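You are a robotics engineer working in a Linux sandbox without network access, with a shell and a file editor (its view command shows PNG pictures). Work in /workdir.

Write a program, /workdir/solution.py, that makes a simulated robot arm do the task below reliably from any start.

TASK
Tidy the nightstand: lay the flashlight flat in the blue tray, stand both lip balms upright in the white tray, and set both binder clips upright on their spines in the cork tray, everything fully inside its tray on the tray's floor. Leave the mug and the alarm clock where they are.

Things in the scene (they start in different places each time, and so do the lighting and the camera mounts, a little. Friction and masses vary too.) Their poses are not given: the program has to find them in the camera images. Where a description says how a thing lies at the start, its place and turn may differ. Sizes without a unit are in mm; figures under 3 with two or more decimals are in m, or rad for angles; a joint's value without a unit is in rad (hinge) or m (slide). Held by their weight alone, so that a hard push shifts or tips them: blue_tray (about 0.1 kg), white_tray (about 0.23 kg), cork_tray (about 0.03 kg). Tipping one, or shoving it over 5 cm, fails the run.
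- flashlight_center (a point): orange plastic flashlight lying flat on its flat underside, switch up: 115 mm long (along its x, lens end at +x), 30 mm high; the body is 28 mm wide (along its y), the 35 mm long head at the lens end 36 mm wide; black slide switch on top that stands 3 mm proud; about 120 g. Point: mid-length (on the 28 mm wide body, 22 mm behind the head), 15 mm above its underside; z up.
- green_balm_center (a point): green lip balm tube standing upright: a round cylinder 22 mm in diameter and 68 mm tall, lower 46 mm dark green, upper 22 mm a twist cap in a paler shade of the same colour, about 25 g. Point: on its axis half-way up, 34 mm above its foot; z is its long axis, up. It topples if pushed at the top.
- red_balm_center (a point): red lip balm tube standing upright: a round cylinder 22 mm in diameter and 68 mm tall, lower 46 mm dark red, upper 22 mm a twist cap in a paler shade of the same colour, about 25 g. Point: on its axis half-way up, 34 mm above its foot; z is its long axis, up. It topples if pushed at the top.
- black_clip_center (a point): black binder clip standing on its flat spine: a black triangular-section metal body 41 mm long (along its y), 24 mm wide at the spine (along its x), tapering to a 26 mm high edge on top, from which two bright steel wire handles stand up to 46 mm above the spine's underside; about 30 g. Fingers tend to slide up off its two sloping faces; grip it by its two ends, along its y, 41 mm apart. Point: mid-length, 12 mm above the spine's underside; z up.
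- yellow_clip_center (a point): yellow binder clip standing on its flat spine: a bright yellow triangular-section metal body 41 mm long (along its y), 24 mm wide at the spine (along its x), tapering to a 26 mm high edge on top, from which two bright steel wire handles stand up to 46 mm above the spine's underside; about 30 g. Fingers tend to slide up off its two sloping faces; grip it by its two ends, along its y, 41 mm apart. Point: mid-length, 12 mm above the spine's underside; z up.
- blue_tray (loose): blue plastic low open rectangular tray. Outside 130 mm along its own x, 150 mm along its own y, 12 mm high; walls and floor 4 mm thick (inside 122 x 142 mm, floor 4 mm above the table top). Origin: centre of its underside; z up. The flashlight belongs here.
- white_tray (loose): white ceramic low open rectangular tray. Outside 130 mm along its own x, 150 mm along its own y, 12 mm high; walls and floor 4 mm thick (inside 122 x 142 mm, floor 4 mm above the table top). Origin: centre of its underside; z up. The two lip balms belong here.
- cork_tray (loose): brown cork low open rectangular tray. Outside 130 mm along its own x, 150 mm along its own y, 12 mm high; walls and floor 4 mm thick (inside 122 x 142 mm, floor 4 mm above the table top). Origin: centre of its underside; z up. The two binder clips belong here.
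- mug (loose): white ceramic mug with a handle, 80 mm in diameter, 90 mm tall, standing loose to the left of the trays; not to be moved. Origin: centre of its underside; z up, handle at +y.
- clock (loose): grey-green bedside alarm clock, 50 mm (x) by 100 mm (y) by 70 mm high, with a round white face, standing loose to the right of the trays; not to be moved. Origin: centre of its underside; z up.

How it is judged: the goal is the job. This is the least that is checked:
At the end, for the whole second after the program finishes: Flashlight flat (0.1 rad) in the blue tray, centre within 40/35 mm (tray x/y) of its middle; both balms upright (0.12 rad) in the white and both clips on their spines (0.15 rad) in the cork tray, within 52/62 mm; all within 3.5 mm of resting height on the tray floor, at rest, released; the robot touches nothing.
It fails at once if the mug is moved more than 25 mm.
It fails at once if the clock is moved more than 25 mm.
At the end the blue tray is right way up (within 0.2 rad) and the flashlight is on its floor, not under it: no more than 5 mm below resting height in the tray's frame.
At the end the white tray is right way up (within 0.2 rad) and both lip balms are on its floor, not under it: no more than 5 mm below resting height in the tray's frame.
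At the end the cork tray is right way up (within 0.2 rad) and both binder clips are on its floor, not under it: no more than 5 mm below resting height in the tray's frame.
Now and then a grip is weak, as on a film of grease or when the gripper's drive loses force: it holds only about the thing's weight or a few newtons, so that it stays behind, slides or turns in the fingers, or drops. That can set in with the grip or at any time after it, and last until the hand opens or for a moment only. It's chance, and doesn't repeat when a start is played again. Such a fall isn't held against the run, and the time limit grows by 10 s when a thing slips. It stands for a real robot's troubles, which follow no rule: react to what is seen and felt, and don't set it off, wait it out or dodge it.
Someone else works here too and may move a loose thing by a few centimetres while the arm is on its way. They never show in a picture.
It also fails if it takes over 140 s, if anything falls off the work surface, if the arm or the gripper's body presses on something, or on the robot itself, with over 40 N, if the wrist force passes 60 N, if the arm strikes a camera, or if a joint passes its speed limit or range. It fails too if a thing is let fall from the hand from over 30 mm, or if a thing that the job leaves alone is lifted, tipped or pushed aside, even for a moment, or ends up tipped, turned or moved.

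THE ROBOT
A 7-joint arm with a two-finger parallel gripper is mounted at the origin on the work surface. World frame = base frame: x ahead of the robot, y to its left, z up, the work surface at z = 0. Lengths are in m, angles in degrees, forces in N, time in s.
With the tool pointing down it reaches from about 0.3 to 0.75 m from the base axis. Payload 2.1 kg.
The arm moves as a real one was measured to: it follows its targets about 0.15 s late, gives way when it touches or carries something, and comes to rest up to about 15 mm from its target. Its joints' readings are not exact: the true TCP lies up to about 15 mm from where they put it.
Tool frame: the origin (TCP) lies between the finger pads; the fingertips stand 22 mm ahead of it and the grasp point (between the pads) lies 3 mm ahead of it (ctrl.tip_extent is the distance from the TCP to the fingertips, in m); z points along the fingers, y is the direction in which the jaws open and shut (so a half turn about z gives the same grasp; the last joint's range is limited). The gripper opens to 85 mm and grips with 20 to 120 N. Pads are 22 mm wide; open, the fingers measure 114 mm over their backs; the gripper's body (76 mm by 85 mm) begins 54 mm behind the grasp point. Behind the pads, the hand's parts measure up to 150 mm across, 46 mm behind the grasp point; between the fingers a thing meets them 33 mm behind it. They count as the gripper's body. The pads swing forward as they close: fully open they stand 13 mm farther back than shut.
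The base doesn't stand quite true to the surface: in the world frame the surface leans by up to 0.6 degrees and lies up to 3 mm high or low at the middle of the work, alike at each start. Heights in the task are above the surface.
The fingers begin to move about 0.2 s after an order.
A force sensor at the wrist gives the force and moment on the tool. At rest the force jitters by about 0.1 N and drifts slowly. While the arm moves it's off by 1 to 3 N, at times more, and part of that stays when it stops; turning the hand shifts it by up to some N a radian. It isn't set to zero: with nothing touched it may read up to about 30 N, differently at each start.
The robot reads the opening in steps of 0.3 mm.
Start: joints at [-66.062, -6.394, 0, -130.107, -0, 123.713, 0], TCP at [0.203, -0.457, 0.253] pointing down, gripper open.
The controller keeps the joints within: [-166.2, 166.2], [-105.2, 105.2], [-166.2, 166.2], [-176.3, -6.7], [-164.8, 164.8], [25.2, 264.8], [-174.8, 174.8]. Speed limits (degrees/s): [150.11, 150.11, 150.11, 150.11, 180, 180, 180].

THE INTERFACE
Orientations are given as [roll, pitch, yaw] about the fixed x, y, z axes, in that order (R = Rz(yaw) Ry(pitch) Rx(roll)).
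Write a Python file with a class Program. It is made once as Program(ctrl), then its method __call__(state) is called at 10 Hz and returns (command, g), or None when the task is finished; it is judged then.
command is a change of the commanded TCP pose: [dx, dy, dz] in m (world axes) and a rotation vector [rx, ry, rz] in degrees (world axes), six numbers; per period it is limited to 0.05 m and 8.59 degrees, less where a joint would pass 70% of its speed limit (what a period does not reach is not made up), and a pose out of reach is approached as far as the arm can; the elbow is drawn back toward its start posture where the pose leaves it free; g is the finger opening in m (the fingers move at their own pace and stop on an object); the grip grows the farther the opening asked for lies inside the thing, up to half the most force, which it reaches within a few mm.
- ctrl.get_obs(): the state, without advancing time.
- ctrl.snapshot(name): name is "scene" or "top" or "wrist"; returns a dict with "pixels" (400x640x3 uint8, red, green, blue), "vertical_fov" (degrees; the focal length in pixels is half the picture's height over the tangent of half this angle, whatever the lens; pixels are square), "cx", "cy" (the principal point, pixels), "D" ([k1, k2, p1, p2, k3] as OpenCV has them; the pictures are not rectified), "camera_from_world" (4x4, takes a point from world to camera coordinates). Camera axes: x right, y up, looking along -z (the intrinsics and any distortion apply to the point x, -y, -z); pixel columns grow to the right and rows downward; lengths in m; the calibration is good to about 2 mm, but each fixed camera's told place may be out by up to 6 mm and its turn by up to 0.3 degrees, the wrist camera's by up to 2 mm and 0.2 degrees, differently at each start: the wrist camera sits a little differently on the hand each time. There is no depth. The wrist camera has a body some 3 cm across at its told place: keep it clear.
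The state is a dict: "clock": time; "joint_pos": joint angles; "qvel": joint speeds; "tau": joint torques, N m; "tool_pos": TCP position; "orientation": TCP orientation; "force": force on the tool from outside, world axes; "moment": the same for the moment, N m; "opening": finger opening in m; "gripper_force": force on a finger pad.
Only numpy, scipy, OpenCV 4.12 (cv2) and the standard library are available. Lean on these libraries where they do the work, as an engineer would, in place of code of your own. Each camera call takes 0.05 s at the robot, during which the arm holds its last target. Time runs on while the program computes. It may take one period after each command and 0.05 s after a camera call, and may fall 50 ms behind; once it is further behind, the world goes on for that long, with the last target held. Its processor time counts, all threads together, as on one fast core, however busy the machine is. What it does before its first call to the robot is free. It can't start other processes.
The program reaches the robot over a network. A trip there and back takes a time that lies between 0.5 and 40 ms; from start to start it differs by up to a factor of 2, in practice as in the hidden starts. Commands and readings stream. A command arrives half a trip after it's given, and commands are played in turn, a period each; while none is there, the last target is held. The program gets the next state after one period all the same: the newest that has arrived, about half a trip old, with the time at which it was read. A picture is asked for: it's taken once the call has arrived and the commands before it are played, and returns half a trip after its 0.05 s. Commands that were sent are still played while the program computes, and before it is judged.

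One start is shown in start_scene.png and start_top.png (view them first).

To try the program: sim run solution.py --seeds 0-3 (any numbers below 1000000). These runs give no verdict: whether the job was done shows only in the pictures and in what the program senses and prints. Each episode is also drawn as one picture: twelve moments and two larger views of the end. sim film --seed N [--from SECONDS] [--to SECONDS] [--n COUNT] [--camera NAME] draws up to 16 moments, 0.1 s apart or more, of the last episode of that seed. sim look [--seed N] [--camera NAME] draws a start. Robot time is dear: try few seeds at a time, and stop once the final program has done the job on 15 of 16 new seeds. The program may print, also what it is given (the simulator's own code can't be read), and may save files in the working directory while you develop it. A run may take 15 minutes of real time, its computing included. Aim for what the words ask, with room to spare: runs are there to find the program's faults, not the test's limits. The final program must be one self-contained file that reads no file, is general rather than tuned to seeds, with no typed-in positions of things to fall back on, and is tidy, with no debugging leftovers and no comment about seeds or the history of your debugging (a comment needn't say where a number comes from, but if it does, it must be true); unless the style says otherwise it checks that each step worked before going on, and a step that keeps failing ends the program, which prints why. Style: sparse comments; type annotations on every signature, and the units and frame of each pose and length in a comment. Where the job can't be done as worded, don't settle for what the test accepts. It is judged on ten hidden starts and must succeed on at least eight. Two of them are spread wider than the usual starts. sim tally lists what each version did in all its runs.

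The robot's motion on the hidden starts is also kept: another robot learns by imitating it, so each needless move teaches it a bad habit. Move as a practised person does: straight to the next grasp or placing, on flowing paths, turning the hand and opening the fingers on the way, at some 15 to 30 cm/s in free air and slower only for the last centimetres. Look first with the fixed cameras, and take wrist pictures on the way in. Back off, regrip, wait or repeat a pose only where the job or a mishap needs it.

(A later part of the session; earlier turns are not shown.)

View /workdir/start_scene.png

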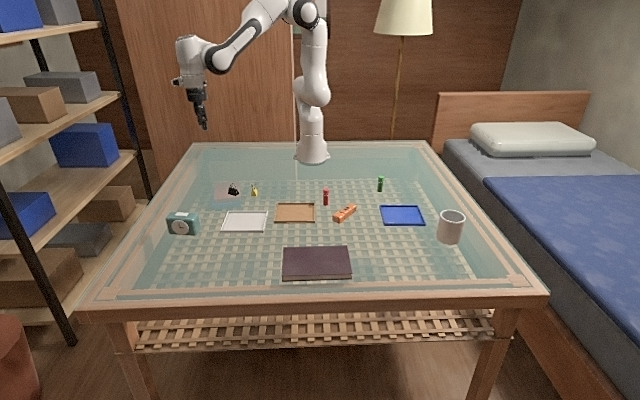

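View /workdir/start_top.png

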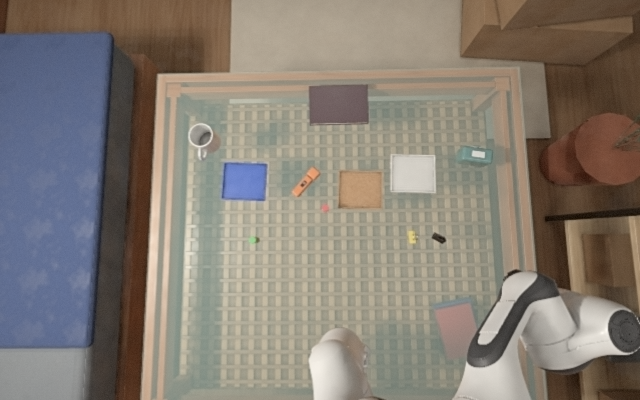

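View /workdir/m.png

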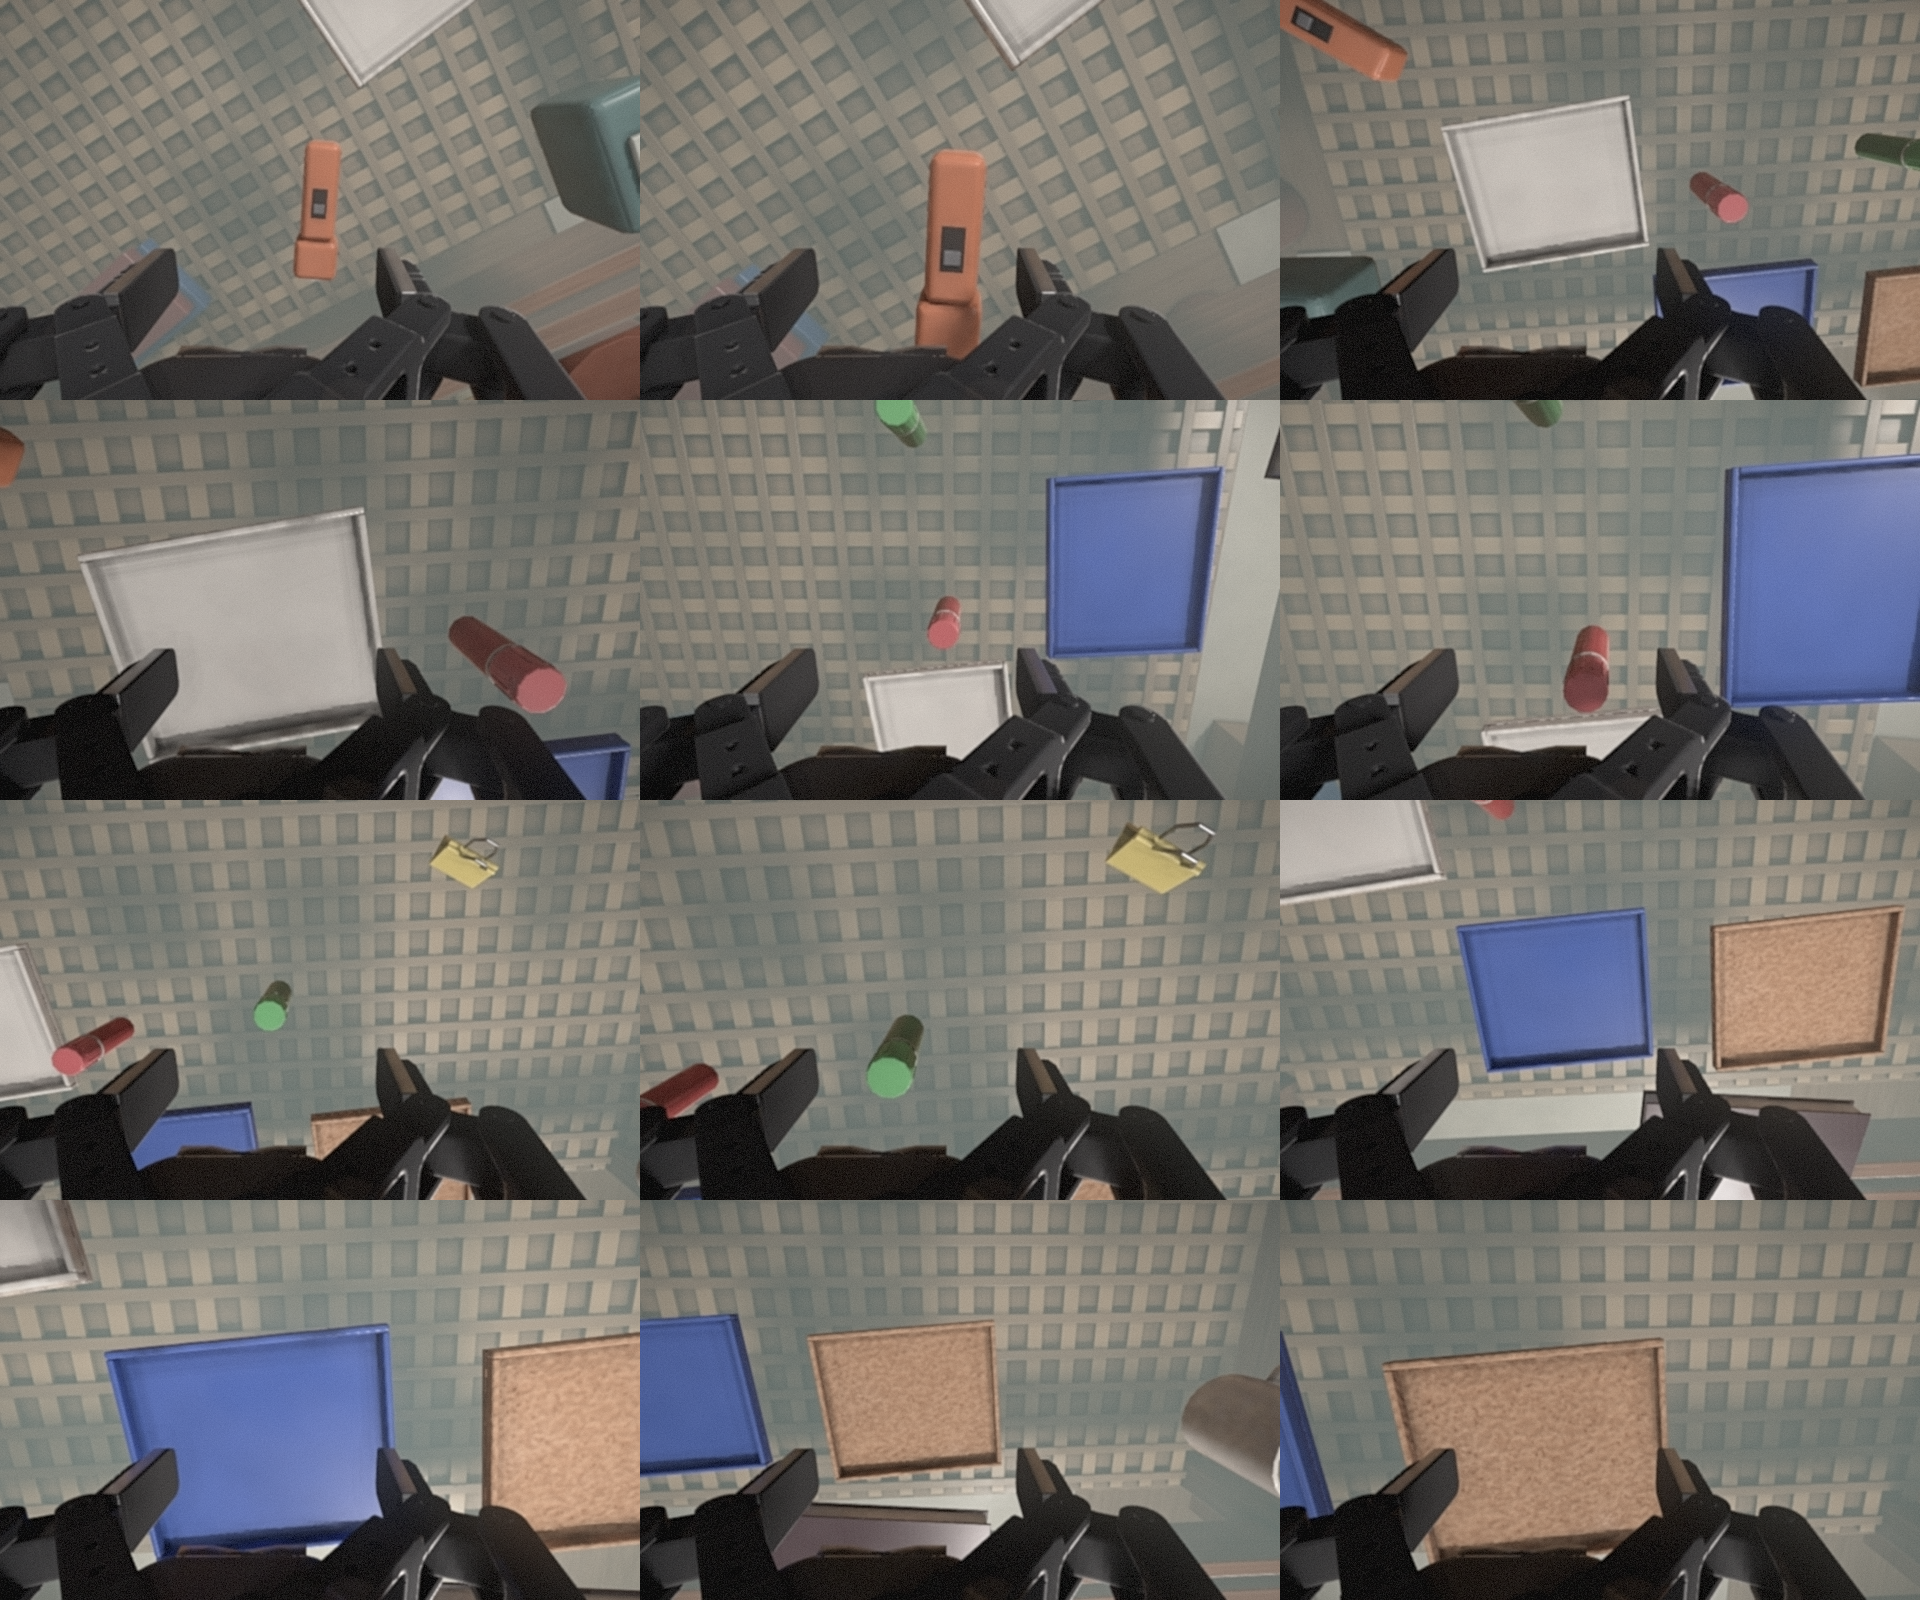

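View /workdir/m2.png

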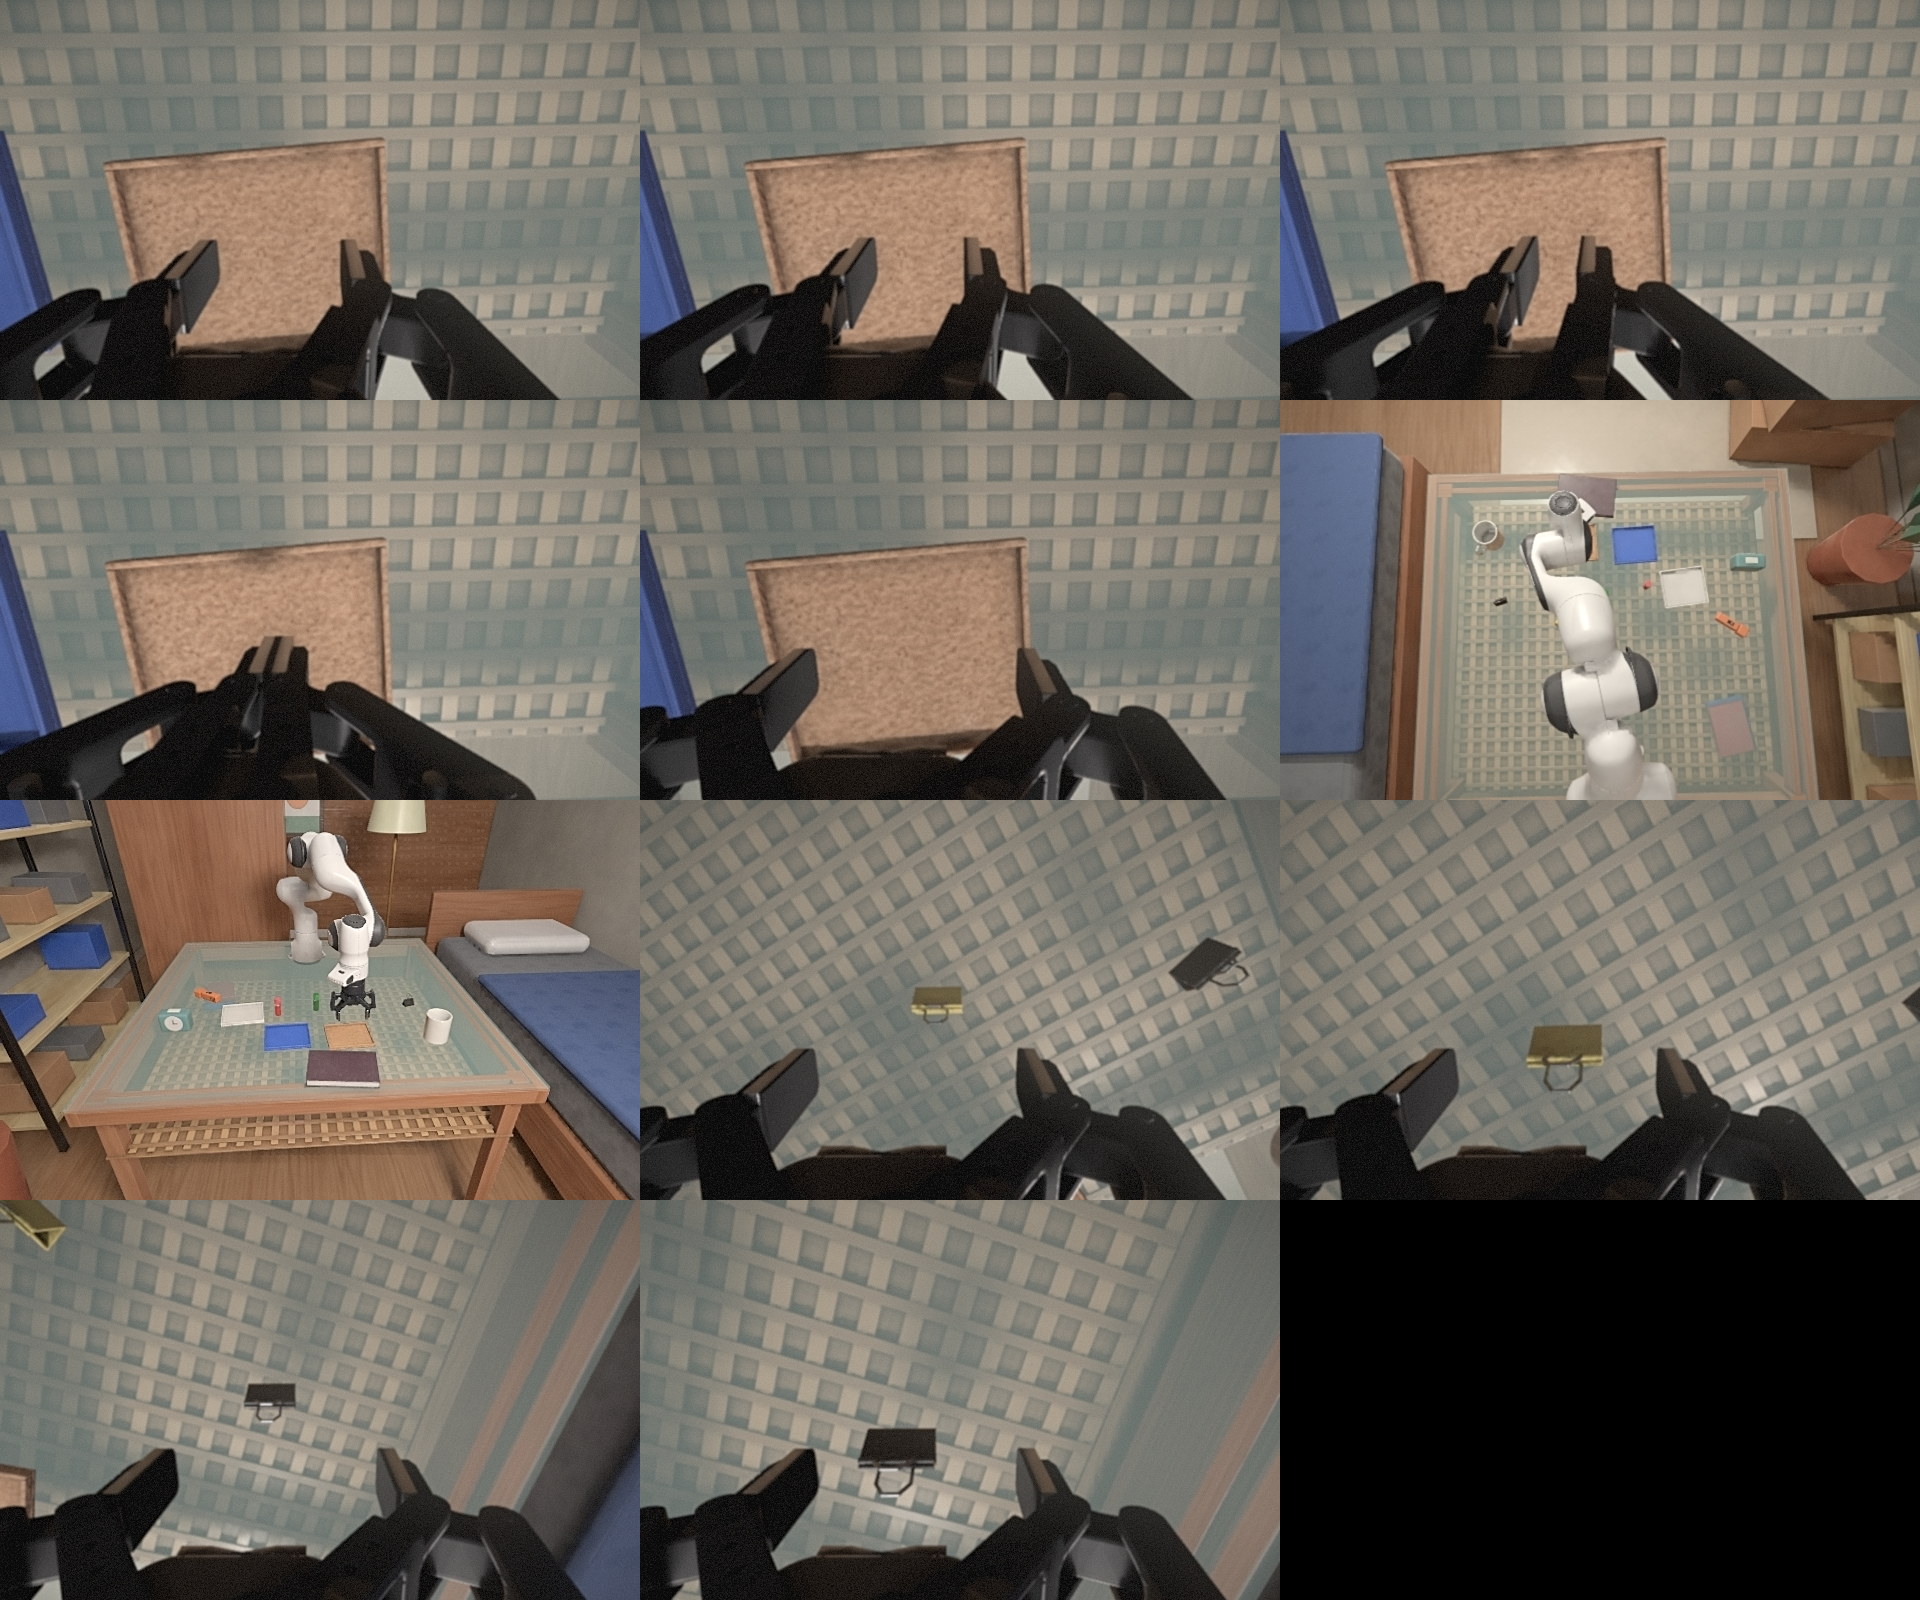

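```bash
cd /workdir; python3 - <<'E'
import pickle,numpy as np,cv2
from scipy.spatial.transform import Rotation as R
np.set_printoptions(precision=3,suppress=True,linewidth=200)
log,pics=pickle.load(open('data/probe1.pkl','rb'))
ims=[p['pixels'][...,::-1] for t,p,a,b in pics if '_mv' not in t][1:]
C=[(7,520,65),(22,258,258),(20,285,255),(19,570,165),(1,315,200),(1,310,305),(3,505,265),(7,255,255)]
t=[cv2.resize(ims[i][v-60:v+60,u-65:u+65],None,fx=3.6,fy=3.6,interpolation=cv2.INTER_CUBIC) for i,u,v in C]
def ch(im):
    l=np.log(cv2.GaussianBlur(im,(0,0),1).astype(np.float32)+4); return np.dstack([l[...,2]-l[...,1],l[...,1]-l[...,0]])
cv2.imwrite('m.png',np.vstack([np.hstack(t[:4]),np.hstack(t[4:])]))
for n,(i,u,v) in dict(yel=(7,505,70),yeld=(20,285,235),blk=(22,258,240),fl=(1,315,190),flside=(2,110,72),red=(3,540,290),redd=(3,470,235),redsh=(5,305,290),gr=(7,250,278),grd=(7,268,228),cork=(11,250,220),corkd=(11,250,345),corkw=(11,378,200),blue=(9,250,220),white=(3,250,220),whitew=(3,280,330),whitew2=(3,352,150),bg=(3,250,60),clock=(0,580,170),clock2=(0,610,120),mug=(10,590,220),glare=(5,590,30),ledge=(4,610,200),finger=(1,130,300)).items(): print(n,ims[i][v,u,::-1],ch(ims[i])[v,u])
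for s in range(16):
    d=pickle.load(open(f'data/start_{s}.pkl','rb'))
    st=d['state'];T=np.eye(4);T[:3,:3]=R.from_euler('xyz',st['orientation'],degrees=True).as_matrix();T[:3,3]=st['tool_pos']
    print(s,[ (np.median(ch(d[n]['pixels'][...,::-1])[sl].reshape(-1,2),0),np.median(d[n]['pixels'][sl][...,1])) for n,sl in (('top',np.s_[130:300,200:460]),('wrist',np.s_[0:200,270:500]),('scene',np.s_[185:260,200:430]))],(np.linalg.inv(d['wrist']['camera_from_world']@T))[:3,3]*1e3)
E
```

View /workdir/m.png

```text
yel [197 179 117] [0.094 0.414]
yeld [106  93  64] [0.135 0.389]
blk [47 41 36] [0.115 0.13 ]
fl [180 119  94] [0.414 0.221]
flside [170 108  83] [0.444 0.255]
red [169 104 104] [ 0.484 -0.009]
redd [77 47 43] [0.455 0.08 ]
redsh [109  63  63] [0.511 0.   ]
gr [115 167 116] [-0.363  0.354]
grd [59 66 47] [-0.109  0.328]
cork [167 131 106] [0.229 0.203]
corkd [74 55 43] [0.275 0.223]
corkw [95 71 55] [0.251 0.211]
blue [ 94 115 180] [-0.192 -0.433]
white [179 173 167] [0.028 0.04 ]
whitew [73 70 66] [0.042 0.059]
whitew2 [149 145 139] [0.026 0.041]
bg [101 103  97] [-0.019  0.058]
clock [72 73 68] [-0.014  0.071]
clock2 [106 124 122] [-0.158  0.023]
mug [98 87 77] [0.119 0.122]
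glare [178 171 162] [0.039 0.052]
ledge [179 178 167] [0.006 0.063]
finger [41 39 39] [0.043 0.   ]
0 [(array([0.043, 0.12 ], dtype=float32), np.float64(159.0)), (array([0.037, 0.087], dtype=float32), np.float64(131.0)), (array([0.007, 0.095], dtype=float32), np.float64(146.0))] [ -67.1    -18.213 -120.242]
1 [(array([0.032, 0.123], dtype=float32), np.float64(153.0)), (array([0.021, 0.073], dtype=float32), np.float64(136.0)), (array([0.006, 0.101], dtype=float32), np.float64(154.0))] [ -67.1    -18.213 -120.244]
2 [(array([0.046, 0.121], dtype=float32), np.float64(137.0)), (array([0.036, 0.088], dtype=float32), np.float64(138.0)), (array([0.031, 0.114], dtype=float32), np.float64(150.0))] [ -67.101  -18.209 -120.242]
3 [(array([0.039, 0.122], dtype=float32), np.float64(159.0)), (array([0.037, 0.086], dtype=float32), np.float64(131.0)), (array([0.018, 0.12 ], dtype=float32), np.float64(161.0))] [ -67.101  -18.212 -120.243]
4 [(array([0.047, 0.127], dtype=float32), np.float64(154.0)), (array([0.038, 0.082], dtype=float32), np.float64(133.0)), (array([0.027, 0.112], dtype=float32), np.float64(145.0))] [ -67.101  -18.213 -120.242]
5 [(array([0.03, 0.12], dtype=float32), np.float64(139.0)), (array([0.041, 0.092], dtype=float32), np.float64(133.0)), (array([0.013, 0.104], dtype=float32), np.float64(148.0))] [ -67.099  -18.211 -120.243]
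6 [(array([0.049, 0.127], dtype=float32), np.float64(145.0)), (array([0.034, 0.087], dtype=float32), np.float64(136.0)), (array([0.035, 0.114], dtype=float32), np.float64(156.0))] [ -67.101  -18.215 -120.242]
7 [(array([0.041, 0.105], dtype=float32), np.float64(158.0)), (array([0.029, 0.086], dtype=float32), np.float64(131.0)), (array([0.023, 0.1  ], dtype=float32), np.float64(151.0))] [ -67.099  -18.214 -120.246]
8 [(array([0.039, 0.128], dtype=float32), np.float64(140.0)), (array([0.031, 0.086], dtype=float32), np.float64(130.0)), (array([0.006, 0.108], dtype=float32), np.float64(156.0))] [ -67.102  -18.213 -120.241]
9 [(array([0.051, 0.134], dtype=float32), np.float64(153.0)), (array([0.037, 0.093], dtype=float32), np.float64(129.0)), (array([0.025, 0.105], dtype=float32), np.float64(165.0))] [ -67.101  -18.209 -120.238]
10 [(array([0.046, 0.119], dtype=float32), np.float64(138.0)), (array([0.038, 0.098], dtype=float32), np.float64(145.0)), (array([0.018, 0.093], dtype=float32), np.float64(155.0))] [ -67.101  -18.213 -120.244]
11 [(array([0.044, 0.131], dtype=float32), np.float64(162.0)), (array([0.036, 0.083], dtype=float32), np.float64(128.0)), (array([0.039, 0.106], dtype=float32), np.float64(159.0))] [ -67.099  -18.211 -120.245]
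12 [(array([0.033, 0.11 ], dtype=float32), np.float64(153.0)), (array([0.02 , 0.075], dtype=float32), np.float64(136.0)), (array([0.006, 0.1  ], dtype=float32), np.float64(150.0))] [ -67.101  -18.211 -120.244]
13 [(array([0.035, 0.114], dtype=float32), np.float64(147.0)), (array([0.038, 0.086], dtype=float32), np.float64(145.0)), (array([-0.006,  0.098], dtype=float32), np.float64(158.0))] [ -67.1    -18.21  -120.241]
14 [(array([0.044, 0.12 ], dtype=float32), np.float64(138.0)), (array([0.029, 0.091], dtype=float32), np.float64(134.0)), (array([0.022, 0.109], dtype=float32), np.float64(160.0))] [ -67.101  -18.216 -120.243]
15 [(array([0.038, 0.113], dtype=float32), np.float64(160.0)), (array([0.022, 0.078], dtype=float32), np.float64(129.0)), (array([0.   , 0.085], dtype=float32), np.float64(154.0))] [ -67.102  -18.215 -120.243]
```

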